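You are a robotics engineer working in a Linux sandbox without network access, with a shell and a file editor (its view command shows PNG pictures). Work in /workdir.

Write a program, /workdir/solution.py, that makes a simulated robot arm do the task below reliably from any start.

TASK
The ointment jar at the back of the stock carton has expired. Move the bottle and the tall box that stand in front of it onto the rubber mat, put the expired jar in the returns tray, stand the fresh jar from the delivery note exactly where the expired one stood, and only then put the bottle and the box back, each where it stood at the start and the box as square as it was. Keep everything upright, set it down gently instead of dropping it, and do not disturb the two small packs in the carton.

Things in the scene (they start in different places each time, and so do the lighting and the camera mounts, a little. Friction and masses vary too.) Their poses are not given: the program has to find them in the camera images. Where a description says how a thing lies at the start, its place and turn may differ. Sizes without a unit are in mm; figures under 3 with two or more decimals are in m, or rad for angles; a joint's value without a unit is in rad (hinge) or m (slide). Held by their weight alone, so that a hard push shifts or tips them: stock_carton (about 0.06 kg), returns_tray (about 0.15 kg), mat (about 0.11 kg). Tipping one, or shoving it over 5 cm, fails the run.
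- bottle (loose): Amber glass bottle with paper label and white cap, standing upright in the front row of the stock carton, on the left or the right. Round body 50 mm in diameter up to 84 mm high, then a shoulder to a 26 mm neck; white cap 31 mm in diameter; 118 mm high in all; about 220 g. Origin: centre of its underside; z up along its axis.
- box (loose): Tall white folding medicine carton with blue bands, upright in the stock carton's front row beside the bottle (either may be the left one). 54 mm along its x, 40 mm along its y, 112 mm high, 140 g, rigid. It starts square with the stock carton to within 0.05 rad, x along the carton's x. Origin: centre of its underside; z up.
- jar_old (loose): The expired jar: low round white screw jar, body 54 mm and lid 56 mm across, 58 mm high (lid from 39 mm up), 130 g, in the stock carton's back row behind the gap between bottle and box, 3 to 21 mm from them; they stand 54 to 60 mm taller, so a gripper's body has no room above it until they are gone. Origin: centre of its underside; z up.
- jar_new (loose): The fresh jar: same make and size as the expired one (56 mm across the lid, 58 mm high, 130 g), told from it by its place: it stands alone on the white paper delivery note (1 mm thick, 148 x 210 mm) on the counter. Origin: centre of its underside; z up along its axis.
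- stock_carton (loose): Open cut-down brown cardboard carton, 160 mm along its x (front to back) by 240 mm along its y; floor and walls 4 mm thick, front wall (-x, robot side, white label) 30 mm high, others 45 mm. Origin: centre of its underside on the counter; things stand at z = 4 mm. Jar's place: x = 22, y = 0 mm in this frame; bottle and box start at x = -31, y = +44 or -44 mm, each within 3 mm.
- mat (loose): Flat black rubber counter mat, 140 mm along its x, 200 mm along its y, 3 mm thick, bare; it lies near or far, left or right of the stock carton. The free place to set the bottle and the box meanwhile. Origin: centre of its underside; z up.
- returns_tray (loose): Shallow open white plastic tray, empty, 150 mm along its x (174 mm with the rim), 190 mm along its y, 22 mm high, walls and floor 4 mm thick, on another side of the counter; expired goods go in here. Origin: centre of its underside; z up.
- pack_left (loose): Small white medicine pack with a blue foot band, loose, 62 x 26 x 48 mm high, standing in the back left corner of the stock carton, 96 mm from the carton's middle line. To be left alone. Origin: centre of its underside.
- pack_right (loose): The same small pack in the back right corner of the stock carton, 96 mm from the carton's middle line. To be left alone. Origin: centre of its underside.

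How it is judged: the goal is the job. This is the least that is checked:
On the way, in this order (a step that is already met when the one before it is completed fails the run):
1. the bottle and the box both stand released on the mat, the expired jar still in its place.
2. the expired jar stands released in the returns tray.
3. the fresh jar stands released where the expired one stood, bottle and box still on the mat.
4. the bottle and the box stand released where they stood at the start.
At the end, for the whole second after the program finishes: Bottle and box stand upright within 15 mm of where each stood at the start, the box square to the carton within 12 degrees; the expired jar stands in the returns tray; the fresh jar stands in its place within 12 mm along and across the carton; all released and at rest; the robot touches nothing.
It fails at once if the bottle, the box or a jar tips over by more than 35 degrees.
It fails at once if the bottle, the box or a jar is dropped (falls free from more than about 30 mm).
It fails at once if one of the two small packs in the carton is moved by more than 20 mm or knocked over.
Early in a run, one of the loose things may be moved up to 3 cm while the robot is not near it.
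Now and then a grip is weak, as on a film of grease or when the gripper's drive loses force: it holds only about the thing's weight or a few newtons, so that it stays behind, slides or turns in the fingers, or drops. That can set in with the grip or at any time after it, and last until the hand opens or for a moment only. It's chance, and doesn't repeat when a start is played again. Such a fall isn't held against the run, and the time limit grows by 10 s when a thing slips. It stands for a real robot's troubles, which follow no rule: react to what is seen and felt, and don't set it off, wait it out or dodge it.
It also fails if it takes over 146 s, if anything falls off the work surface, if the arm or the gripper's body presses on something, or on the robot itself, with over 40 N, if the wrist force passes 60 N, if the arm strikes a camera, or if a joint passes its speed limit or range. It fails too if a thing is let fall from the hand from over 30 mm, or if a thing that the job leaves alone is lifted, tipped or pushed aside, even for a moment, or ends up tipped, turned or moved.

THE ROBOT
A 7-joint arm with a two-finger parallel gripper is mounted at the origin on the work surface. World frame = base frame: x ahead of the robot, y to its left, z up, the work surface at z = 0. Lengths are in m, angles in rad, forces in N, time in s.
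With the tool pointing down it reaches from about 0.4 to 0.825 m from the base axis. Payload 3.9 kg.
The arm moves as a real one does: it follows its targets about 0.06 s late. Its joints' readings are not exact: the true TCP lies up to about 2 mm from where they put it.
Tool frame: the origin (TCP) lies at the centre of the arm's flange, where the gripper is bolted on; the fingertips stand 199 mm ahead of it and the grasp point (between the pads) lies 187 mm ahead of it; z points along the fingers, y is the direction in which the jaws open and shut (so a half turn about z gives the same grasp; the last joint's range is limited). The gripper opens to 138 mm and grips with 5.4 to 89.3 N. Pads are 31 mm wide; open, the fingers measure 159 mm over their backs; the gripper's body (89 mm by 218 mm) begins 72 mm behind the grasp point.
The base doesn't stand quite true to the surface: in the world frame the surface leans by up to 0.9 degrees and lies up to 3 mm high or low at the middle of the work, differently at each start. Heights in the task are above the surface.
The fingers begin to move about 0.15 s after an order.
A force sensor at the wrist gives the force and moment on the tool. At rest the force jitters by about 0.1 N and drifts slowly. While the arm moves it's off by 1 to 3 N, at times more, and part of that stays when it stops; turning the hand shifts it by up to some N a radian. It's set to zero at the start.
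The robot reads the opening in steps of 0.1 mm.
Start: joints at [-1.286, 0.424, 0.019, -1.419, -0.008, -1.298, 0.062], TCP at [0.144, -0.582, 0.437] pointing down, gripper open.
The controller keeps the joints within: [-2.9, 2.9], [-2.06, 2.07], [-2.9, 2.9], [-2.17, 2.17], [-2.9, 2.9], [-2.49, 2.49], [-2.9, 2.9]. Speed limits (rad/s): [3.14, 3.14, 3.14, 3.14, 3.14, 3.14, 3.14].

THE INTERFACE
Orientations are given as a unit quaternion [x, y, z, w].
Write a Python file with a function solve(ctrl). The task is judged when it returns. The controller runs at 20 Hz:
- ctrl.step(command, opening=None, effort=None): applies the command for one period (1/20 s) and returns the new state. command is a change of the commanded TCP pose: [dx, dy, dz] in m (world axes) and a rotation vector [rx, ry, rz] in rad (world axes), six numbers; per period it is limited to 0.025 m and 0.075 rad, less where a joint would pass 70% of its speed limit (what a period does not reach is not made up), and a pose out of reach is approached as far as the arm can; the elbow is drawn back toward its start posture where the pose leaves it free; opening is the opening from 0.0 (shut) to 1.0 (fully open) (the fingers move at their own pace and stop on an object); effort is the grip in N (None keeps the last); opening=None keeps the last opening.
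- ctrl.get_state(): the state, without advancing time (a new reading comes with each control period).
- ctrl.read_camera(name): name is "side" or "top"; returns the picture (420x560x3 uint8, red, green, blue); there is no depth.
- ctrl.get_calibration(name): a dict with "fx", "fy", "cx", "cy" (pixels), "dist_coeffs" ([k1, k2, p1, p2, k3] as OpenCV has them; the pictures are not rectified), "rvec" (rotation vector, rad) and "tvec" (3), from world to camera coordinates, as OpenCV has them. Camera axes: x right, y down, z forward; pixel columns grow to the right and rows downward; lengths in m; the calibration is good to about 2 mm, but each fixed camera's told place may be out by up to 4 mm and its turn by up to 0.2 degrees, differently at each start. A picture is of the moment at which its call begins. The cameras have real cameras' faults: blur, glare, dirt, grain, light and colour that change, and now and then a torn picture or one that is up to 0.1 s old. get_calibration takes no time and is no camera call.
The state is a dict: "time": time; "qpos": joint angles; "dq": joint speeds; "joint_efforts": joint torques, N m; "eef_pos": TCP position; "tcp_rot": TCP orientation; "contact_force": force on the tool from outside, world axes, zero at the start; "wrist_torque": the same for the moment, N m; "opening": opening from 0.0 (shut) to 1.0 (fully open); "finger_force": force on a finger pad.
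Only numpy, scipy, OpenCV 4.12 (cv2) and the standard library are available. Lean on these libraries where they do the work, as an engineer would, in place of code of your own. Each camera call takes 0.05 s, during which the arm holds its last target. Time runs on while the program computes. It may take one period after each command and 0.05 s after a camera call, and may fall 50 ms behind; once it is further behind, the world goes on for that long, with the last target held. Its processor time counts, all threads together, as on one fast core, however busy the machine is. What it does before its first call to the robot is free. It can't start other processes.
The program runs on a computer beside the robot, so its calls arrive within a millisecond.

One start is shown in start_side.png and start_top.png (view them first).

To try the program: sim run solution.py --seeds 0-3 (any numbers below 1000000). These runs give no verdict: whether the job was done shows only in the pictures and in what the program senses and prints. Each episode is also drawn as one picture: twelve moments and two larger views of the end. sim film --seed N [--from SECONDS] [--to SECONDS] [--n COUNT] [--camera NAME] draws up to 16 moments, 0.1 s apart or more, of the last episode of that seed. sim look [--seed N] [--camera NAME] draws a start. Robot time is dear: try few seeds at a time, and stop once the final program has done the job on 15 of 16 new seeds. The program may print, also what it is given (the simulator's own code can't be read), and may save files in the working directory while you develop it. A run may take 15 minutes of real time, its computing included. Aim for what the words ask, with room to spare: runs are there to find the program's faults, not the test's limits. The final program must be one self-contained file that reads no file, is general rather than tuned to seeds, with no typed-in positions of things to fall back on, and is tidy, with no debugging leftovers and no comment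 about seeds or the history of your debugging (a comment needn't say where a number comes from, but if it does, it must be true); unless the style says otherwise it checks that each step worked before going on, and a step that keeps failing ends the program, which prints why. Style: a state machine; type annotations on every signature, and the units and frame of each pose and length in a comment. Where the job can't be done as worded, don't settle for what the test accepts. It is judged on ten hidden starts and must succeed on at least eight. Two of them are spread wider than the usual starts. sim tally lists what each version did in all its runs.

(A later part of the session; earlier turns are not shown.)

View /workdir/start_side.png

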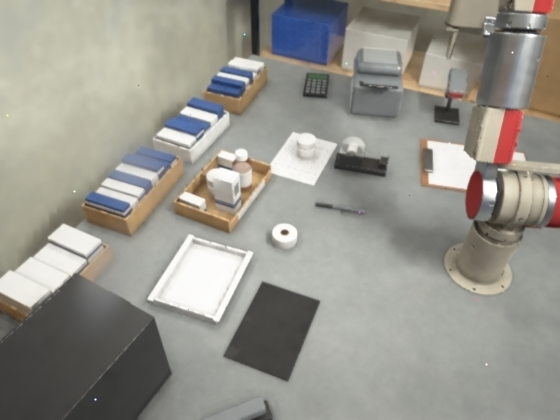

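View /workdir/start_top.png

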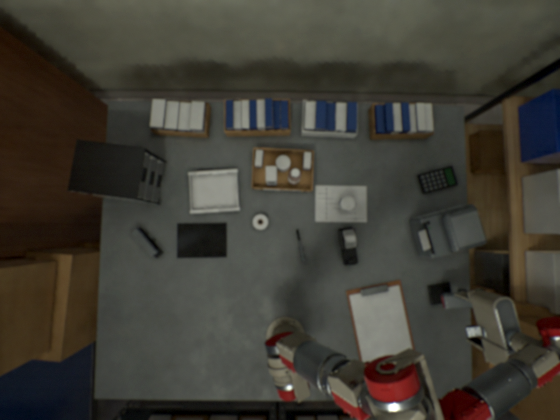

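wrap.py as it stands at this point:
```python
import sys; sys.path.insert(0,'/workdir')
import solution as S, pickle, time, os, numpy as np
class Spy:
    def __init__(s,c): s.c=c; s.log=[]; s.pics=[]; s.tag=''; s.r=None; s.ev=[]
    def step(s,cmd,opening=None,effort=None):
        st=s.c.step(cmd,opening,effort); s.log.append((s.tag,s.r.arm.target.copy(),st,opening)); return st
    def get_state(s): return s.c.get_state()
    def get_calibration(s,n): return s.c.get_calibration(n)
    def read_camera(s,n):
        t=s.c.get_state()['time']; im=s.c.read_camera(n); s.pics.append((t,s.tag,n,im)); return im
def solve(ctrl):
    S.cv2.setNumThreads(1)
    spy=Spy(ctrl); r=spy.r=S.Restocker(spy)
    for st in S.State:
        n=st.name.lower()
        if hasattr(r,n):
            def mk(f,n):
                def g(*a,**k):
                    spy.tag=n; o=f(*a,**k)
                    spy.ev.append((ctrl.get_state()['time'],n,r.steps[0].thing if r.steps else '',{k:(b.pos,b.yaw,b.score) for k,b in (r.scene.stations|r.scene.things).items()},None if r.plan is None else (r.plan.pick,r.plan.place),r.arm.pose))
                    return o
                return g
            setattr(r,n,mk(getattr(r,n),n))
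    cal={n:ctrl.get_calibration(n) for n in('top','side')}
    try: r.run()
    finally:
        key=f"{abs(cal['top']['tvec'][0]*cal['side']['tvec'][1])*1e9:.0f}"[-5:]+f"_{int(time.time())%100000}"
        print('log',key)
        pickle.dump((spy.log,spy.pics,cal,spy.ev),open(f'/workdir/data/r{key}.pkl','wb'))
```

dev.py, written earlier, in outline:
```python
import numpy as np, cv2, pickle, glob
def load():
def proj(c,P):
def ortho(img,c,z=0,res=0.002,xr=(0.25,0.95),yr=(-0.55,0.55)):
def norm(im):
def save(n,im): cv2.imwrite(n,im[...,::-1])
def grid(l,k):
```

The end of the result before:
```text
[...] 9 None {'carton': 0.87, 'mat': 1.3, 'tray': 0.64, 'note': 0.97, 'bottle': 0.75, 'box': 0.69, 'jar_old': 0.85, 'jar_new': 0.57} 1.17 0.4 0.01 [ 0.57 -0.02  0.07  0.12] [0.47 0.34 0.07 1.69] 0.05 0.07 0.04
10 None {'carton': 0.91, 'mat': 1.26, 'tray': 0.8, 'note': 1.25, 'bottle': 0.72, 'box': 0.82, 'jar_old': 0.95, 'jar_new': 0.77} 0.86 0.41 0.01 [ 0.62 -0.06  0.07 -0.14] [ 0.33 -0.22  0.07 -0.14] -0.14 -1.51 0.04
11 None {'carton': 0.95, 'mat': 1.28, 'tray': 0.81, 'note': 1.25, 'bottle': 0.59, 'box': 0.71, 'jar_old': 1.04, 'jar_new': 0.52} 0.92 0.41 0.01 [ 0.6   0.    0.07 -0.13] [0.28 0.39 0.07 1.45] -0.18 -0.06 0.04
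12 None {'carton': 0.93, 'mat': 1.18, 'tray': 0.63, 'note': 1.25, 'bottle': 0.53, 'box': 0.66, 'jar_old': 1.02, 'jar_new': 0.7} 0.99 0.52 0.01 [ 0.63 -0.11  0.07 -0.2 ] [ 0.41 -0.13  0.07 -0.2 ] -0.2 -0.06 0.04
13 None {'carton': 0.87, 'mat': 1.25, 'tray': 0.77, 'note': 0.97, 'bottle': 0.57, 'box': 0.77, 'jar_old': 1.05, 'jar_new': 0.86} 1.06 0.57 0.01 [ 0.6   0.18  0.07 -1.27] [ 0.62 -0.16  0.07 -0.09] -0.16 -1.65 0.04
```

```bash
cd /workdir; time sim run wrap.py --seeds 0-3
```

```text
seed 0: ran (99.62 s, 3.92 s of it while the program computed)
  peaks (forces smoothed over 0.04 s; joint_speed as a share of its limit): {'wrist_N': 9.94, 'joint_speed': 0.53}
  printed:
       5.7 s  bottle is out of reach
      23.0 s  bottle is in place (mat), 1 mm from the aim
      26.9 s  box is out of reach
      44.1 s  box is in place (mat), 1 mm from the aim
      58.6 s  jar_old is in place (tray), 3 mm from the aim
      72.5 s  jar_new is in place (carton), 3 mm from the aim
      85.4 s  box is in place (carton), 3 mm from the aim
      98.2 s  bottle is in place (carton), 1 mm from the aim
      98.2 s  job done
    log 44820_23195
seed 1: ran (99.72 s, 3.98 s of it while the program computed)
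  peaks (forces smoothed over 0.04 s; joint_speed as a share of its limit): {'wrist_N': 7.27, 'joint_speed': 0.25}
  printed:
      21.9 s  bottle stands 27 mm and 0 degrees off
      39.7 s  bottle is in place (mat), 1 mm from the aim
      57.6 s  box is in place (mat), 16 mm from the aim
      71.9 s  jar_old is in place (tray), 10 mm from the aim
      75.6 s  jar_new is out of reach
      82.2 s  jar_new is out of reach
      88.9 s  jar_new is out of reach
      95.4 s  jar_new is out of reach
      98.3 s  giving up: jar_new is out of reach
    log 55952_23194
seed 2: stopped at 125.24 s: the program stopped with an error, or used up its computing time (125.24 s, 4.04 s of it while the program computed)
  peaks (forces smoothed over 0.04 s; joint_speed as a share of its limit): {'wrist_N': 8.24, 'joint_speed': 0.42}
  printed:
    Traceback (most recent call last):
      File "/workdir/wrap.py", line 29, in solve
        pickle.dump((spy.log,spy.pics,cal,spy.ev),open(f'/workdir/data/r{key}.pkl','wb'))
        ~~~~~~~~~~~^^^^^^^^^^^^^^^^^^^^^^^^^^^^^^^^^^^^^^^^^^^^^^^^^^^^^^^^^^^^^^^^^^^^^^
    OSError: [Errno 27] File too large
       5.9 s  bottle is out of reach
      23.2 s  bottle is in place (mat), 4 mm from the aim
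      27.3 s  box is out of reach
      47.1 s  box is in place (mat), 9 mm from the aim
      51.5 s  jar_old is out of reach
      69.2 s  jar_old is in place (tray), 12 mm from the aim
      84.5 s  jar_new is in place (carton), 4 mm from the aim
      97.9 s  box stands 10 mm and 1 degrees off
     111.9 s  box is in place (carton), 3 mm from the aim
     125.2 s  bottle is in place (carton), 1 mm from the aim
     125.2 s  job done
    log 54344_23224
seed 3: stopped at 140.37 s: the program stopped with an error, or used up its computing time (140.37 s, 4.12 s of it while the program computed)
  peaks (forces smoothed over 0.04 s; joint_speed as a share of its limit): {'wrist_N': 10.59, 'joint_speed': 0.38}
  printed:
    Traceback (most recent call last):
      File "/workdir/wrap.py", line 29, in solve
        pickle.dump((spy.log,spy.pics,cal,spy.ev),open(f'/workdir/data/r{key}.pkl','wb'))
        ~~~~~~~~~~~^^^^^^^^^^^^^^^^^^^^^^^^^^^^^^^^^^^^^^^^^^^^^^^^^^^^^^^^^^^^^^^^^^^^^^
    OSError: [Errno 27] File too large
      20.1 s  bottle is in place (mat), 20 mm from the aim
      23.9 s  box is out of reach
      30.6 s  box is out of reach
      37.4 s  box is out of reach
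      57.1 s  box is in place (mat), 1 mm from the aim
      73.3 s  jar_old is in place (tray), 4 mm from the aim
      78.0 s  jar_new is out of reach
     101.5 s  jar_new stands 6 mm and 0 degrees off
     114.2 s  jar_new is in place (carton), 2 mm from the aim
     126.6 s  box is in place (carton), 1 mm from the aim
     140.4 s  bottle is in place (carton), 3 mm from the aim
     140.4 s  job done
    log 12450_23229
seed 0 drawn, picture: /workdir/pics/film_19_0.png
seed 1 drawn, picture: /workdir/pics/film_19_1.png
seed 2 drawn, picture: /workdir/pics/film_19_2.png
seed 3 drawn, picture: /workdir/pics/film_19_3.png
4 run

real	3m13.472s
user	0m0.060s
sys	0m0.032s
```

```bash
cd /workdir; rm data/r54344* data/r12450*; cat > t8.py <<'E'
from dev import *
import sys
from scipy.spatial.transform import Rotation
np.set_printoptions(precision=1,suppress=True,linewidth=220,floatmode='fixed')
log,pics,cal,ev=pickle.load(open(glob.glob(f'data/r{sys.argv[1]}*')[0],'rb'))
t0,t1=float(sys.argv[2]),float(sys.argv[3]);k=int(sys.argv[4]) if len(sys.argv)>4 else 1
for i,(tag,c,s,o) in enumerate(log):
    if t0<s['time']<t1 and i%k==0:
        R=Rotation.from_quat(s['tcp_rot']); gp=s['eef_pos']+R.apply([0,0,.187])
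        print(f"{s['time']:.2f} {tag[:5]:5}",c[:3]*1000,(gp-c[:3])*1000,np.degrees((R*Rotation.from_euler('xz',[np.pi,c[3]]).inv()).as_rotvec()),'F',s['contact_force'],f"o {s['opening']*138:.1f} ff {s['finger_force']:.1f}",*([s['dq']*100] if len(sys.argv)>5 else []))
E
python3 t8.py 55952 72.5 76 1 q; python3 t8.py 44820 3 6 1 q
```

```text
72.51 appro [ 339.2 -439.4  236.5] [-3.2  0.5  0.4] [ 0.1 -0.0 -0.6] F [-0.6  0.3 -1.1] o 86.0 ff 0.0 [ 11.4  17.7  35.7  18.7 -11.9   0.6 -51.3]
72.56 appro [ 351.5 -436.8  234.4] [-3.3  0.2  0.4] [ 0.0 -0.0 -0.7] F [-0.4  0.9 -1.1] o 86.0 ff 0.0 [ 12.3  17.9  35.3  18.9 -12.5   0.4 -51.3]
72.61 appro [ 363.9 -433.9  232.3] [-3.4 -0.1  0.5] [ 0.0 -0.0 -0.7] F [-0.9  1.2 -1.2] o 86.0 ff 0.0 [ 13.1  18.2  34.8  19.2 -12.7   0.1 -51.3]
72.66 appro [ 376.3 -430.6  230.2] [-3.5 -0.3  0.5] [ 0.0 -0.0 -0.8] F [ 1.5  0.5 -1.7] o 86.0 ff 0.0 [ 13.8  18.2  34.6  19.4 -13.3  -0.0 -51.4]
72.71 appro [ 388.7 -427.1  228.1] [-3.5 -0.6  0.5] [ 0.0 -0.0 -0.8] F [ 0.9  0.8 -1.4] o 86.0 ff 0.0 [ 14.5  18.4  33.9  19.6 -13.4   0.3 -51.5]
72.76 appro [ 401.1 -423.2  226.0] [-3.5 -0.8  0.6] [-0.0 -0.0 -0.8] F [ 0.6  1.7 -0.8] o 86.0 ff 0.0 [ 15.4  18.6  33.6  19.9 -13.8  -0.1 -51.3]
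72.81 appro [ 413.5 -419.0  224.0] [-3.4 -1.1  0.6] [-0.0 -0.0 -0.8] F [-0.4  0.8  0.0] o 86.0 ff 0.0 [ 16.1  18.6  33.0  19.9 -14.1  -0.1 -51.2]
72.86 appro [ 425.8 -414.5  221.9] [-3.3 -1.4  0.6] [-0.0 -0.1 -0.8] F [ 0.8  0.3 -0.5] o 86.0 ff 0.0 [ 17.3  18.9  32.5  20.5 -14.4  -0.2 -51.1]
72.91 appro [ 438.2 -409.6  219.8] [-3.1 -1.7  0.6] [-0.1 -0.1 -0.9] F [ 0.6  0.7 -1.1] o 86.0 ff 0.0 [ 17.8  19.4  32.1  21.0 -14.9  -0.0 -51.1]
72.96 appro [ 450.6 -404.4  217.7] [-2.9 -1.9  0.6] [-0.1 -0.1 -0.9] F [ 0.5  0.0 -1.2] o 86.0 ff 0.0 [ 18.6  19.5  31.8  21.4 -15.2  -2.5 -51.0]
73.01 appro [ 462.9 -398.9  215.6] [-3.0 -1.8  0.6] [-0.1 -0.1 -0.9] F [-0.0  0.6 -1.4] o 86.0 ff 0.0 [ 19.1  19.7  31.0  21.5 -15.5  -3.8 -50.9]
73.06 appro [ 475.2 -393.0  213.5] [-3.2 -1.8  0.6] [-0.1 -0.1 -0.9] F [ 0.7  1.1 -0.6] o 86.0 ff 0.0 [ 19.9  19.9  30.4  22.1 -15.8  -3.9 -50.9]
73.11 appro [ 487.4 -386.8  211.5] [-3.3 -1.9  0.6] [-0.0 -0.1 -0.9] F [ 0.1 -0.1 -0.0] o 86.0 ff 0.0 [ 20.6  20.0  29.9  22.3 -16.2  -4.2 -50.9]
73.16 appro [ 499.6 -380.2  209.4] [-3.4 -1.9  0.6] [-0.0 -0.0 -0.9] F [-1.1  0.9 -2.4] o 86.0 ff 0.0 [ 21.5  20.2  29.3  22.7 -15.8  -4.0 -50.4]
73.21 appro [ 511.5 -373.5  207.2] [-3.3 -1.9  0.6] [-0.0 -0.1 -0.9] F [ 0.4  1.5 -1.9] o 86.0 ff 0.0 [ 21.8  20.4  28.0  21.8 -15.2  -2.4 -49.0]
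73.26 appro [ 522.8 -366.9  204.6] [-3.0 -1.8  0.6] [-0.0 -0.1 -0.9] F [ 2.1  1.0 -1.9] o 86.0 ff 0.0 [ 22.2  20.4  24.5  18.7 -14.9   1.8 -45.2]
73.31 appro [ 532.8 -360.9  201.3] [-2.1 -1.2  0.7] [-0.1 -0.2 -0.8] F [ 1.5  1.0 -0.3] o 86.0 ff 0.0 [ 22.9  19.9  19.5  13.4 -12.9  10.1 -39.5]
73.36 appro [ 541.0 -356.0  196.8] [0.1 0.1 0.8] [-0.1 -0.3 -0.6] F [ 2.9  0.3 -1.3] o 86.0 ff 0.0 [ 24.2  19.4  14.1   7.1 -10.9  15.7 -31.7]
73.41 appro [ 547.0 -352.4  191.1] [2.0 3.4 1.1] [-0.1 -0.3 -0.2] F [0.8 1.2 0.3] o 86.0 ff 0.0 [ 17.8  17.5  14.5  -2.4  -0.6  13.8 -27.2]
73.46 appro [ 550.9 -350.1  184.0] [3.4 5.5 1.8] [ 0.2 -0.3  0.2] F [ 2.0  5.1 -0.7] o 86.0 ff 0.0 [  5.5  18.7   1.0  -0.1  -3.8  20.0 -28.4]
73.51 appro [ 553.0 -348.9  175.9] [3.7 1.2 3.9] [-0.1 -0.4  0.1] F [ 1.2  1.1 -0.1] o 86.0 ff 0.0 [ -3.5  15.1  -2.9 -11.1 -12.7  41.1  -1.9]
73.56 appro [ 553.8 -348.4  167.0] [ 3.4 -2.6  5.0] [-0.3 -0.5 -0.1] F [1.1 0.5 0.3] o 86.0 ff 0.0 [ -4.1  16.0  -5.1 -21.0  -1.0  36.9  -2.7]
73.61 appro [ 554.0 -348.3  157.7] [ 1.3 -4.5  4.5] [-0.2 -0.4 -0.2] F [-0.8  1.8 -0.5] o 86.0 ff 0.0 [ -3.7  17.1  -6.2 -24.8   0.1  35.7  -1.1]
73.66 appro [ 554.0 -348.3  148.3] [-0.9 -6.2  3.8] [-0.1 -0.2 -0.4] F [-0.4  1.3 -1.1] o 86.0 ff 0.0 [ -4.0  16.7  -6.5 -24.0   0.1  35.7  -0.0]
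73.71 appro [ 554.0 -348.3  139.0] [-3.2 -8.0  3.5] [-0.2 -0.1 -0.7] F [-0.0 -0.0 -2.0] o 86.0 ff 0.0 [  6.9  16.6 -17.9 -22.8  -1.2  36.8   2.5]
73.76 appro [ 554.0 -348.3  130.3] [-5.0 -8.6  3.3] [-0.2  0.1 -0.8] F [-0.7 -0.8 -1.5] o 86.0 ff 0.0 [  5.3  15.6  -9.1 -19.0   0.3  27.0  -1.3]
73.81 appro [ 554.0 -348.3  122.5] [-6.0 -7.7  3.1] [-0.1  0.4 -0.7] F [-0.6 -0.0 -1.9] o 86.0 ff 0.0 [  5.8  13.7  -3.3 -16.2   0.5  21.4  -0.9]
73.86 appro [ 554.0 -348.3  116.1] [-5.9 -5.5  2.5] [-0.0  0.5 -0.5] F [-0.4  1.0 -2.1] o 86.0 ff 0.0 [  7.6  11.4  -1.5 -14.6   0.8  24.8   0.6]
73.91 appro [ 554.0 -348.3  111.4] [-4.2 -2.8  1.8] [ 0.0  0.4 -0.3] F [-1.0  0.5 -1.8] o 86.0 ff 0.0 [  7.0   8.6   4.3 -10.0  -0.2  19.7  -1.0]
73.96 appro [ 554.0 -348.3  108.4] [-1.5  1.0  1.0] [0.2 0.3 0.0] F [-0.7  1.1 -2.5] o 86.0 ff 0.0 [ 6.2  5.0  8.5 -6.3  3.8 12.2  0.9]
74.01 appro [ 554.0 -348.3  106.8] [1.2 4.5 0.4] [0.2 0.1 0.3] F [ 0.9  0.6 -1.7] o 86.0 ff 0.0 [14.0  2.3 -5.8 -3.8  0.6 10.7 -1.0]
74.06 appro [ 554.0 -348.3  106.1] [3.1 7.2 0.3] [0.2 0.1 0.5] F [ 0.1  1.1 -1.1] o 86.0 ff 0.0 [13.0  0.1 -5.7 -1.1  1.7  3.3  0.2]
74.11 appro [ 554.0 -348.3  106.0] [4.5 9.5 0.3] [0.2 0.0 0.7] F [ 0.8  2.2 -1.3] o 86.0 ff 0.0 [ 3.3 -0.2  0.6 -0.1 11.4  2.3 -5.2]
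74.16 appro [ 554.0 -348.3  106.0] [4.4 8.9 0.1] [ 0.2 -0.0  0.6] F [ 1.2  2.6 -0.9] o 86.0 ff 0.0 [-3.4  0.8 -8.3 -0.2  0.4  4.6  1.1]
74.21 appro [ 554.0 -348.3  106.0] [ 2.2  4.9 -0.0] [0.0 0.0 0.2] F [ 0.4 -0.0 -0.8] o 86.0 ff 0.0 [-5.8  0.8 -9.0 -0.1  0.5  0.9 -1.5]
74.26 appro [ 554.0 -348.3  106.0] [-0.3  1.5 -0.3] [-0.0  0.1 -0.1] F [ 0.9  0.9 -1.3] o 86.0 ff 0.0 [-7.7  1.0 -6.1 -0.1  2.1 -0.8 -3.2]
74.31 appro [ 554.0 -348.3  106.0] [-2.7 -1.6 -0.6] [ 0.0  0.1 -0.4] F [-0.2  1.3 -0.9] o 86.0 ff 0.0 [-9.3  1.0 -4.1 -0.1  2.6  0.1 -2.7]
74.36 appro [ 554.0 -348.3  106.0] [-4.9 -4.7 -0.9] [ 0.0  0.2 -0.7] F [-0.2  1.3 -1.8] o 86.0 ff 0.0 [-7.5  1.1 -6.1  0.7  3.0  0.2 -3.1]
74.41 appro [ 554.0 -348.3  106.0] [-7.3 -7.9 -1.0] [-0.2  0.3 -1.0] F [-0.5 -1.1 -1.3] o 86.0 ff 0.0 [  1.3   0.1 -10.8  -0.8   1.1  -0.7  -3.9]
74.46 appro [ 554.0 -348.3  106.0] [-8.8 -8.5 -0.8] [-0.2  0.4 -1.1] F [-0.6  0.1 -0.6] o 86.0 ff 0.0 [ 4.8  0.0 -7.9 -1.1  1.6 -1.4 -1.9]
74.51 appro [ 554.0 -348.3  106.0] [-9.1 -7.5 -1.0] [-0.1  0.5 -1.0] F [-1.8  0.2 -0.7] o 86.0 ff 0.0 [ 4.5  0.4  0.3 -0.7  3.8 -0.4 -2.8]
74.56 appro [ 554.0 -348.3  106.0] [-7.4 -5.2 -1.3] [-0.0  0.5 -0.7] F [-0.3 -0.6 -1.3] o 86.0 ff 0.0 [ 6.4  0.3  3.9 -0.7  2.0  2.9 -2.8]
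74.61 appro [ 554.0 -348.3  106.0] [-5.0 -1.5 -1.5] [ 0.1  0.4 -0.4] F [-0.4  0.1 -1.0] o 86.0 ff 0.0 [ 6.1  0.3  9.3 -0.3  2.2  0.1 -2.3]
74.66 appro [ 554.0 -348.3  106.0] [-1.6  3.4 -2.0] [0.4 0.3 0.1] F [-0.5  0.3 -1.5] o 86.0 ff 0.0 [ 5.3  0.9 15.6  0.5  2.8 -0.5 -2.3]
74.71 appro [ 554.0 -348.3  106.0] [ 2.0  7.5 -2.0] [0.4 0.2 0.4] F [ 0.3 -0.3 -1.9] o 86.0 ff 0.0 [15.3  0.6 -2.0  3.1 -4.6  1.2  6.5]
74.76 appro [ 554.0 -348.3  106.0] [ 5.4 10.8 -1.1] [ 0.4 -0.0  0.8] F [ 0.2  1.6 -1.0] o 86.0 ff 0.0 [14.0 -0.2 -1.5  4.9 -4.5  1.8 -1.6]
74.81 appro [ 554.0 -348.3  106.0] [ 8.8 13.1 -0.4] [ 0.4 -0.3  1.1] F [ 2.6  6.2 -0.8] o 86.0 ff 0.0 [ 2.0  0.4 -0.9  2.9  1.5  6.9 -3.5]
74.86 appro [ 554.0 -348.3  106.0] [ 9.2 10.0 -0.1] [ 0.2 -0.5  1.1] F [ 1.2  3.0 -1.5] o 86.0 ff 0.0 [-5.1  0.3 -9.0  2.0 -4.4  9.2  0.2]
74.91 appro [ 554.0 -348.3  106.0] [7.7 5.1 0.6] [-0.1 -0.6  0.7] F [ 1.0  1.4 -0.1] o 86.0 ff 0.0 [-7.1 -0.6 -8.3  3.4  1.0 -4.3 -1.4]
74.96 appro [ 554.0 -348.3  106.0] [5.0 1.0 1.1] [-0.2 -0.5  0.3] F [ 0.0  1.4 -0.2] o 86.0 ff 0.0 [-8.0  0.6 -7.3  1.1  0.5 -2.0 -0.9]
75.01 appro [ 554.0 -348.3  106.0] [ 1.9 -2.6  1.0] [-0.2 -0.4 -0.0] F [ 0.4  1.2 -1.2] o 86.0 ff 0.0 [-9.0  0.0 -5.4 -0.2  0.3 -5.5 -0.7]
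75.06 appro [ 554.0 -348.3  106.0] [-1.6 -5.9  1.0] [-0.2 -0.1 -0.4] F [-0.4  0.4 -0.9] o 86.0 ff 0.0 [-10.3   0.8  -4.4  -0.0   2.3  -6.1  -0.9]
75.11 appro [ 554.0 -348.3  106.0] [-5.1 -9.0  0.8] [-0.3  0.1 -0.8] F [ 0.1 -0.2 -1.4] o 86.0 ff 0.0 [  5.3   0.9 -19.6  -1.2  -1.4  -1.4   2.0]
75.16 appro [ 554.0 -348.3  106.0] [ -7.6 -10.1   1.0] [-0.2  0.4 -1.0] F [-0.2  0.4 -0.7] o 86.0 ff 0.0 [  1.0  -0.3  -4.8   1.5   2.1 -11.5  -1.5]
75.21 appro [ 554.0 -348.3  106.0] [-8.6 -9.4  1.0] [-0.2  0.5 -1.0] F [-1.6  0.6 -1.1] o 86.0 ff 0.0 [ 4.7  0.5 -2.2 -0.9  3.0  1.2 -0.9]
75.26 appro [ 554.0 -348.3  106.0] [-6.8 -7.6  0.9] [-0.2  0.4 -0.8] F [ 0.3 -0.1 -0.7] o 86.0 ff 0.0 [ 6.9 -0.1  2.6 -0.4  2.4  4.8 -2.9]
75.31 appro [ 554.0 -348.3  106.0] [-4.1 -4.2  0.7] [-0.1  0.3 -0.5] F [-0.0  0.3 -0.7] o 86.0 ff 0.0 [ 6.3  0.3  9.6  0.0  2.5  0.9 -1.5]
75.36 appro [ 554.0 -348.3  106.0] [-0.5  0.8  0.2] [0.2 0.1 0.0] F [-0.9  0.3 -1.3] o 86.0 ff 0.0 [ 5.3  0.6 16.3 -0.4  2.2  1.5 -1.5]
75.41 appro [ 554.0 -348.3  106.0] [ 3.4  5.2 -0.3] [ 0.2 -0.1  0.5] F [ 0.1  0.4 -1.8] o 86.0 ff 0.0 [15.9  0.6 -1.6 -0.8 -4.1  7.1 -0.3]
75.46 appro [ 554.0 -348.3  106.0] [ 6.5  9.0 -0.2] [ 0.2 -0.2  0.9] F [ 0.6  1.4 -0.7] o 86.0 ff 0.0 [14.6 -0.5 -1.4 -0.4 -3.4  2.9  1.2]
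75.51 appro [ 554.0 -348.3  106.0] [ 8.7 12.2 -0.3] [ 0.3 -0.3  1.1] F [ 3.0  5.8 -0.5] o 86.0 ff 0.0 [ 1.9  0.6 -1.0 -0.6  1.7  3.6  2.7]
75.56 appro [ 554.0 -348.3  106.0] [ 7.7  9.8 -0.4] [ 0.2 -0.3  1.0] F [ 1.2  2.0 -1.3] o 86.0 ff 0.0 [-6.2  0.6 -7.4  0.5 -2.2  1.5  0.5]
75.61 inspe [ 554.0 -348.3  106.0] [ 5.3  6.0 -0.1] [ 0.1 -0.3  0.6] F [ 0.5  1.6 -0.8] o 86.0 ff 0.0 [-7.5 -0.8 -6.5  0.6  0.2 -2.4 -0.9]
75.66 inspe [ 554.0 -348.3  106.2] [ 2.7  2.4 -0.1] [ 0.0 -0.2  0.3] F [ 0.6  1.2 -1.2] o 86.0 ff 0.0 [-8.0  1.0 -5.6  1.6  0.5 -4.6 -0.1]
75.71 inspe [ 554.0 -348.3  107.0] [-0.0 -1.0 -0.5] [-0.0 -0.0 -0.1] F [ 0.6  1.6 -1.6] o 86.0 ff 0.0 [-9.0 -0.2 -4.4  3.4  0.2 -8.3 -0.8]
75.76 inspe [ 554.0 -348.3  109.0] [-2.8 -4.3 -1.4] [-0.0  0.1 -0.4] F [ 0.5  1.1 -0.5] o 86.0 ff 0.0 [-10.0   0.1  -2.6   6.8  -0.0 -14.2  -0.8]
75.81 inspe [ 554.0 -348.3  112.8] [-5.6 -7.5 -3.7] [-0.0  0.4 -0.7] F [-0.2 -0.0 -2.2] o 86.0 ff 0.0 [  3.2  -1.2 -15.5   7.6   0.5 -14.1   1.3]
75.86 inspe [ 554.0 -348.3  118.6] [-7.2 -8.3 -5.7] [ 0.0  0.6 -0.9] F [-0.4  0.4 -3.5] o 86.0 ff 0.0 [ -0.7 -11.5  -0.0  14.4   5.4 -33.4  -0.9]
75.91 inspe [ 554.0 -348.3  126.6] [-7.4 -7.0 -5.4] [ 0.1  0.7 -0.8] F [ 0.2  0.5 -3.1] o 86.0 ff 0.0 [  2.7 -19.7   4.9  21.0   1.7 -44.5  -0.3]
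75.96 inspe [ 554.0 -348.3  136.3] [-5.0 -4.7 -4.1] [ 0.1  0.5 -0.5] F [-0.5  0.9 -1.8] o 86.0 ff 0.0 [  2.9 -21.6  11.3  26.8   1.4 -39.5  -1.7]
3.01 appro [ 505.2 -278.6  220.5] [-1.7 -2.5 -0.0] [ 0.1  0.0 -0.2] F [-2.2 -1.8  0.2] o 80.0 ff 0.0 [ 52.8  -5.5  11.5 -14.7  -5.2   7.6  18.8]
3.06 appro [ 513.5 -260.3  219.2] [-2.8 -4.4  0.1] [ 0.0  0.1 -0.4] F [-0.6 -0.1  1.1] o 80.0 ff 0.0 [ 56.2  -3.9   9.5 -12.0  -4.9   7.1  19.3]
3.11 appro [ 521.7 -242.0  218.0] [-3.8 -6.1  0.3] [-0.0  0.1 -0.6] F [-0.1  0.8 -0.2] o 80.0 ff 0.0 [57.7 -1.4  9.8 -8.6 -5.5  6.0 19.6]
3.16 appro [ 529.8 -223.6  216.8] [-4.3 -7.5  0.4] [-0.1  0.1 -0.8] F [-1.3 -0.4 -0.6] o 80.0 ff 0.0 [58.3  0.3 10.6 -6.4 -5.9  6.1 19.3]
3.21 appro [ 537.5 -205.2  215.5] [-4.6 -8.5  0.5] [-0.1  0.1 -0.9] F [-1.0 -1.3 -0.3] o 80.0 ff 0.0 [58.8 -0.2 11.3 -5.3 -5.6  5.3 18.9]
3.26 appro [ 544.5 -186.5  214.3] [-4.6 -9.1  1.1] [-0.2  0.0 -0.9] F [ 0.2 -0.3  0.4] o 80.0 ff 0.0 [59.2 -0.2 12.1 -4.8 -5.9  6.2 18.1]
3.31 appro [ 550.6 -167.7  213.0] [-3.9 -9.2  1.3] [-0.2 -0.0 -0.9] F [ 0.8 -1.7  0.2] o 80.0 ff 0.0 [58.3  0.4 15.5 -7.6 -4.9  7.4 16.9]
3.36 appro [ 555.4 -148.6  211.8] [-3.2 -8.6  0.9] [-0.1 -0.0 -0.8] F [-0.2 -1.7 -0.4] o 80.0 ff 0.0 [ 59.8  -0.2  15.1 -10.4  -4.0   6.9  17.1]
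3.41 appro [ 559.0 -129.3  210.6] [-2.5 -7.6  0.2] [-0.1  0.0 -0.8] F [-0.9 -0.9  0.3] o 80.0 ff 0.0 [ 60.5  -1.2  14.4 -13.1  -3.2   8.3  17.0]
3.46 appro [ 561.7 -109.7  209.3] [-2.1 -6.7 -0.3] [-0.0  0.1 -0.7] F [-0.4 -0.2 -0.2] o 80.0 ff 0.0 [ 61.4  -3.5  13.5 -13.6  -3.5   7.3  17.0]
3.51 appro [563.6 -90.0 208.1] [-1.5 -5.8 -0.3] [ 0.0  0.1 -0.6] F [-0.0  0.0 -1.1] o 80.0 ff 0.0 [ 62.2  -3.8  13.2 -12.6  -3.9   7.4  17.9]
3.56 appro [565.1 -70.2 206.8] [-1.0 -4.8 -0.1] [ 0.0  0.1 -0.4] F [-0.1 -1.6 -0.7] o 80.0 ff 0.0 [ 60.7  -2.7  14.9 -10.2  -1.8   6.6  17.5]
3.61 appro [566.6 -50.3 205.6] [-0.6 -4.2  0.1] [ 0.1  0.0 -0.4] F [-1.0  0.8 -1.7] o 80.0 ff 0.0 [59.9 -0.3 13.3 -7.1 -5.1  6.1 18.2]
3.66 appro [568.1 -30.8 204.3] [-0.4 -4.3  0.3] [ 0.1  0.0 -0.4] F [-1.5 -0.2 -1.2] o 80.0 ff 0.0 [58.0  0.5 12.1 -5.0 -5.2  6.1 18.1]
3.71 appro [569.4 -12.3 202.6] [-0.4 -4.3  1.5] [ 0.0 -0.1 -0.4] F [-1.3 -0.8 -0.2] o 80.0 ff 0.0 [54.4 -0.5 12.2 -3.0 -5.7  6.9 16.8]
3.76 appro [570.6   4.1 200.2] [ 0.2 -3.2  3.6] [ 0.0 -0.3 -0.2] F [-0.7 -0.1  1.7] o 80.0 ff 0.0 [48.6  2.2 14.9 -1.9 -6.3  9.9 14.6]
3.81 appro [571.6  17.6 196.9] [1.0 0.3 5.0] [ 0.2 -0.5  0.1] F [-0.1 -0.3  1.0] o 80.0 ff 0.0 [40.4  9.5 20.8 -4.8 -4.8 16.0 11.4]
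3.86 appro [572.4  27.5 192.5] [1.1 4.4 4.9] [ 0.4 -0.5  0.3] F [-0.4  5.7  0.4] o 80.0 ff 0.0 [32.2 12.4 -0.1 -9.5  0.1 16.1  8.8]
3.91 appro [572.9  33.9 187.4] [0.4 3.7 4.3] [ 0.3 -0.4  0.3] F [-0.9  1.5  0.5] o 80.0 ff 0.0 [ 21.0  15.4  -7.9 -10.8  -8.4  20.7   5.8]
3.96 appro [573.1  37.3 182.1] [-0.2  2.4  2.8] [ 0.2 -0.2  0.3] F [-0.8  1.9 -0.1] o 80.0 ff 0.0 [ 14.7  16.4 -13.1 -13.7  -2.3  19.4   3.1]
4.01 appro [573.2  38.6 177.2] [-1.6  0.4  0.7] [0.1 0.2 0.1] F [-1.4  1.4 -0.9] o 80.0 ff 0.0 [  9.3  14.8 -16.9 -12.1  -1.5  16.1   0.7]
4.06 appro [573.2  38.9 173.5] [-2.5 -2.4 -1.1] [-0.1  0.4 -0.1] F [-1.2 -0.3 -0.5] o 80.0 ff 0.0 [  7.8  10.9 -20.0  -7.5   0.8  13.2   0.4]
4.11 appro [573.2  38.9 171.0] [-2.8 -5.4 -2.2] [-0.2  0.5 -0.4] F [-1.0 -0.2 -0.9] o 80.0 ff 0.0 [  7.7   6.5 -21.2  -3.1  -0.4   8.6  -1.1]
4.16 appro [573.2  38.9 169.6] [-2.7 -8.9 -2.7] [-0.4  0.6 -0.7] F [-1.0 -1.1 -1.0] o 80.0 ff 0.0 [  8.4   3.7 -23.2   0.3  -0.1   5.0  -4.6]
4.21 appro [573.2  38.9 169.1] [ -2.6 -12.1  -2.7] [-0.6  0.5 -0.9] F [-0.7 -2.5 -0.0] o 80.0 ff 0.0 [ -3.6   0.9  -7.2   1.5  15.9   0.3 -13.8]
4.26 appro [573.2  38.9 169.0] [ -2.5 -13.3  -3.0] [-0.4  0.5 -1.1] F [-0.4 -1.5 -0.0] o 80.0 ff 0.0 [-2.2  0.8 -5.3 -0.0  8.3  3.1 -5.8]
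4.31 appro [573.2  38.9 169.0] [ -2.8 -13.5  -3.4] [-0.5  0.6 -1.1] F [-0.5 -4.1 -0.7] o 80.0 ff 0.0 [12.5  0.4 -5.4 -0.7 -0.5 -1.5  1.5]
4.36 appro [573.2  38.9 169.0] [-3.8 -8.2 -3.6] [-0.2  0.7 -0.8] F [-1.8  0.1 -0.5] o 80.0 ff 0.0 [18.4 -0.4 -0.9 -1.7  8.5  1.9  2.4]
4.41 appro [573.2  38.9 169.0] [-4.2 -2.0 -3.8] [-0.0  0.7 -0.3] F [-1.8  0.5  0.1] o 80.0 ff 0.0 [22.0 -0.2 -4.5 -0.3  5.9  5.0 -5.3]
4.46 appro [573.2  38.9 169.0] [-4.1  3.9 -3.8] [0.1 0.6 0.3] F [-0.4  0.1 -1.2] o 80.0 ff 0.0 [24.6  0.6 -7.1  2.7  4.4  0.3 -5.7]
4.51 appro [573.2  38.9 169.0] [-4.0 10.2 -3.1] [0.2 0.5 1.0] F [-1.5  0.7 -0.8] o 80.0 ff 0.0 [ 5.6  0.2 14.6  7.8  9.4 -8.9 -7.8]
4.56 appro [573.2  38.9 169.0] [-2.8 15.4 -2.1] [0.5 0.4 1.5] F [-1.9  4.7 -0.8] o 80.0 ff 0.0 [ 10.2  -1.1  -6.2   2.3   4.1  16.4 -10.4]
4.61 appro [573.2  38.9 169.0] [-0.3 13.6 -0.9] [0.5 0.0 1.4] F [-0.5  2.8  0.7] o 80.0 ff 0.0 [ -0.6  -0.3 -20.2   5.6  -2.7   4.0  -4.6]
4.66 appro [573.2  38.9 169.0] [ 0.7  6.7 -0.1] [ 0.2 -0.1  0.9] F [-0.6 -0.8  0.0] o 80.0 ff 0.0 [  0.1   0.4 -27.1   3.2   1.6   1.4  -2.4]
4.71 appro [573.2  38.9 169.0] [ 1.1 -0.2  0.1] [-0.0 -0.1  0.2] F [-0.9 -1.0  0.3] o 80.0 ff 0.0 [  1.6   1.4 -27.6   2.6   3.2  -0.4  -2.3]
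4.76 appro [573.2  38.9 169.0] [ 0.9 -6.7  0.1] [-0.3 -0.1 -0.5] F [-1.2 -1.6 -0.4] o 80.0 ff 0.0 [ -3.8   0.1 -16.5   0.3  -3.9  -2.1   4.2]
4.81 appro [573.2  38.9 169.0] [  0.2 -11.0   0.2] [-0.2  0.1 -1.0] F [-1.5 -0.9  0.1] o 80.0 ff 0.0 [-8.5  1.1 -8.0  2.0  3.7 -4.5 -3.4]
4.86 appro [573.2  38.9 169.0] [ -0.2 -14.4   0.2] [-0.5  0.2 -1.3] F [-0.4 -4.5 -0.6] o 80.0 ff 0.0 [ 10.0   1.3  -5.3   1.4 -17.2 -10.0  14.4]
4.91 appro [573.2  38.9 169.0] [ -0.5 -11.0   0.4] [-0.5  0.2 -1.1] F [ 0.2 -3.8  0.1] o 80.0 ff 0.0 [ 13.2   0.1  -2.1   4.3  35.9   1.6 -14.5]
4.96 appro [573.2  38.9 169.0] [-0.6 -2.9  0.2] [ 0.1  0.2 -0.8] F [-1.2 -0.8  0.1] o 80.0 ff 0.0 [ 21.4   1.3  -1.7   1.3   9.9   4.3 -17.7]
5.01 appro [573.2  38.9 169.0] [-0.2  3.9  0.1] [0.2 0.1 0.0] F [-0.5 -0.6 -0.2] o 80.0 ff 0.0 [24.1  0.1 -3.4  1.3  2.8  4.5 -7.4]
5.06 appro [573.2  38.9 169.0] [ 0.0 10.5  0.3] [ 0.3 -0.0  0.8] F [-1.0 -2.4 -0.7] o 80.0 ff 0.0 [  1.5  -0.8  24.0   0.9   7.6  -2.3 -11.2]
5.11 appro [573.2  38.9 169.0] [ 1.0 16.4  0.2] [ 0.6 -0.2  1.5] F [-2.3  2.3 -0.9] o 80.0 ff 0.0 [  8.7   0.1  -6.5  -2.0  12.7  23.9 -20.0]
5.16 appro [573.2  38.9 169.0] [ 3.1 14.3  0.4] [ 0.6 -0.5  1.6] F [-1.0  1.2 -0.1] o 80.0 ff 0.0 [ -2.6   0.5 -19.3   3.2  -0.1  -0.9 -13.0]
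5.21 appro [573.2  38.9 169.0] [2.7 7.0 0.5] [ 0.3 -0.4  1.0] F [-0.9 -1.5 -0.1] o 80.0 ff 0.0 [ -2.2   0.8 -24.8  -0.2   2.6  -3.2  -1.7]
5.26 appro [573.2  38.9 169.0] [1.9 0.1 0.3] [ 0.0 -0.3  0.4] F [-0.9 -1.5 -0.0] o 80.0 ff 0.0 [ -5.6   0.9 -16.3   0.4  -0.7  -4.6  -0.6]
5.31 appro [573.2  38.9 169.0] [ 1.1 -5.5  0.2] [-0.1 -0.1 -0.2] F [-0.9 -1.2 -0.7] o 80.0 ff 0.0 [ -8.2   0.9 -10.6   1.3   3.7  -5.0  -0.2]
5.36 appro [573.2  38.9 169.0] [  0.6 -10.3   0.1] [-0.2 -0.0 -0.8] F [-1.1  0.2  0.3] o 80.0 ff 0.0 [ 10.6   1.8 -30.9   0.9  -1.0   2.6   4.3]
5.41 appro [573.2  38.9 169.0] [  0.1 -14.2   0.2] [-0.4 -0.0 -1.2] F [-1.0 -3.3 -0.6] o 80.0 ff 0.0 [  4.1   0.9  -9.8   4.4   3.6 -13.0   2.4]
5.46 appro [573.2  38.9 169.0] [ -1.6 -12.5   0.4] [-0.5  0.3 -1.2] F [-3.0 -4.1  1.2] o 80.0 ff 0.0 [13.0 -0.3  0.4 -0.6 14.2 -2.3 -5.8]
5.51 appro [573.2  38.9 169.0] [-1.8 -5.5  0.0] [-0.2  0.3 -0.8] F [-1.8 -1.8  0.4] o 80.0 ff 0.0 [16.0  1.5  4.1  1.9  7.8  3.9 -2.2]
5.56 appro [573.2  38.9 169.0] [-1.3  1.5 -0.0] [ 0.1  0.2 -0.1] F [-0.9 -0.4  0.7] o 80.0 ff 0.0 [12.2  0.5 11.2  2.0  3.3  1.4 -5.7]
5.61 appro [573.2  38.9 169.0] [-0.7  8.9 -0.0] [0.3 0.1 0.7] F [-1.6  2.6  0.6] o 80.0 ff 0.0 [ 23.3   2.0  -7.7   3.9  15.9   7.9 -15.9]
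5.66 appro [573.2  38.9 169.0] [ 0.6 14.6 -0.1] [ 0.4 -0.2  1.3] F [-1.4  3.2 -0.1] o 80.0 ff 0.0 [  8.9  -1.1   0.8   1.1  22.1  11.8 -17.3]
5.71 appro [573.2  38.9 169.0] [ 1.5 14.5  0.1] [ 0.5 -0.3  1.4] F [-0.5  2.9  0.7] o 80.0 ff 0.0 [ -2.8   0.1 -14.5   0.9   0.3  -0.4  -7.1]
5.76 inspe [573.2  38.9 169.0] [1.4 7.7 0.2] [ 0.2 -0.3  0.9] F [-0.9 -2.1  0.3] o 80.0 ff 0.0 [ -5.9   0.8 -18.7   0.8   0.8  -1.2  -2.9]
5.81 inspe [573.2  38.9 169.1] [1.3 1.4 0.1] [-0.0 -0.2  0.4] F [-0.6 -0.9 -0.1] o 80.0 ff 0.0 [ -7.8   0.7 -13.4   2.2   0.1  -4.6  -1.8]
5.86 inspe [573.2  38.9 169.8] [ 0.9 -4.0 -0.1] [-0.1 -0.1 -0.2] F [-1.2 -1.0 -0.4] o 80.0 ff 0.0 [-9.3 -0.7 -9.5  4.3  3.4 -9.9 -1.8]
5.91 inspe [573.2  38.9 171.6] [ 0.4 -8.8 -0.8] [-0.2  0.0 -0.7] F [-0.5 -2.1 -0.2] o 80.0 ff 0.0 [  3.2   0.1 -20.3   5.9   0.6  -8.9  -1.1]
5.96 inspe [573.2  38.6 174.8] [ -0.3 -12.0  -2.2] [-0.4  0.2 -1.0] F [-0.8 -1.2 -0.0] o 80.0 ff 0.0 [  3.2  -0.5 -15.0  10.5   4.0 -19.2  -4.4]
```

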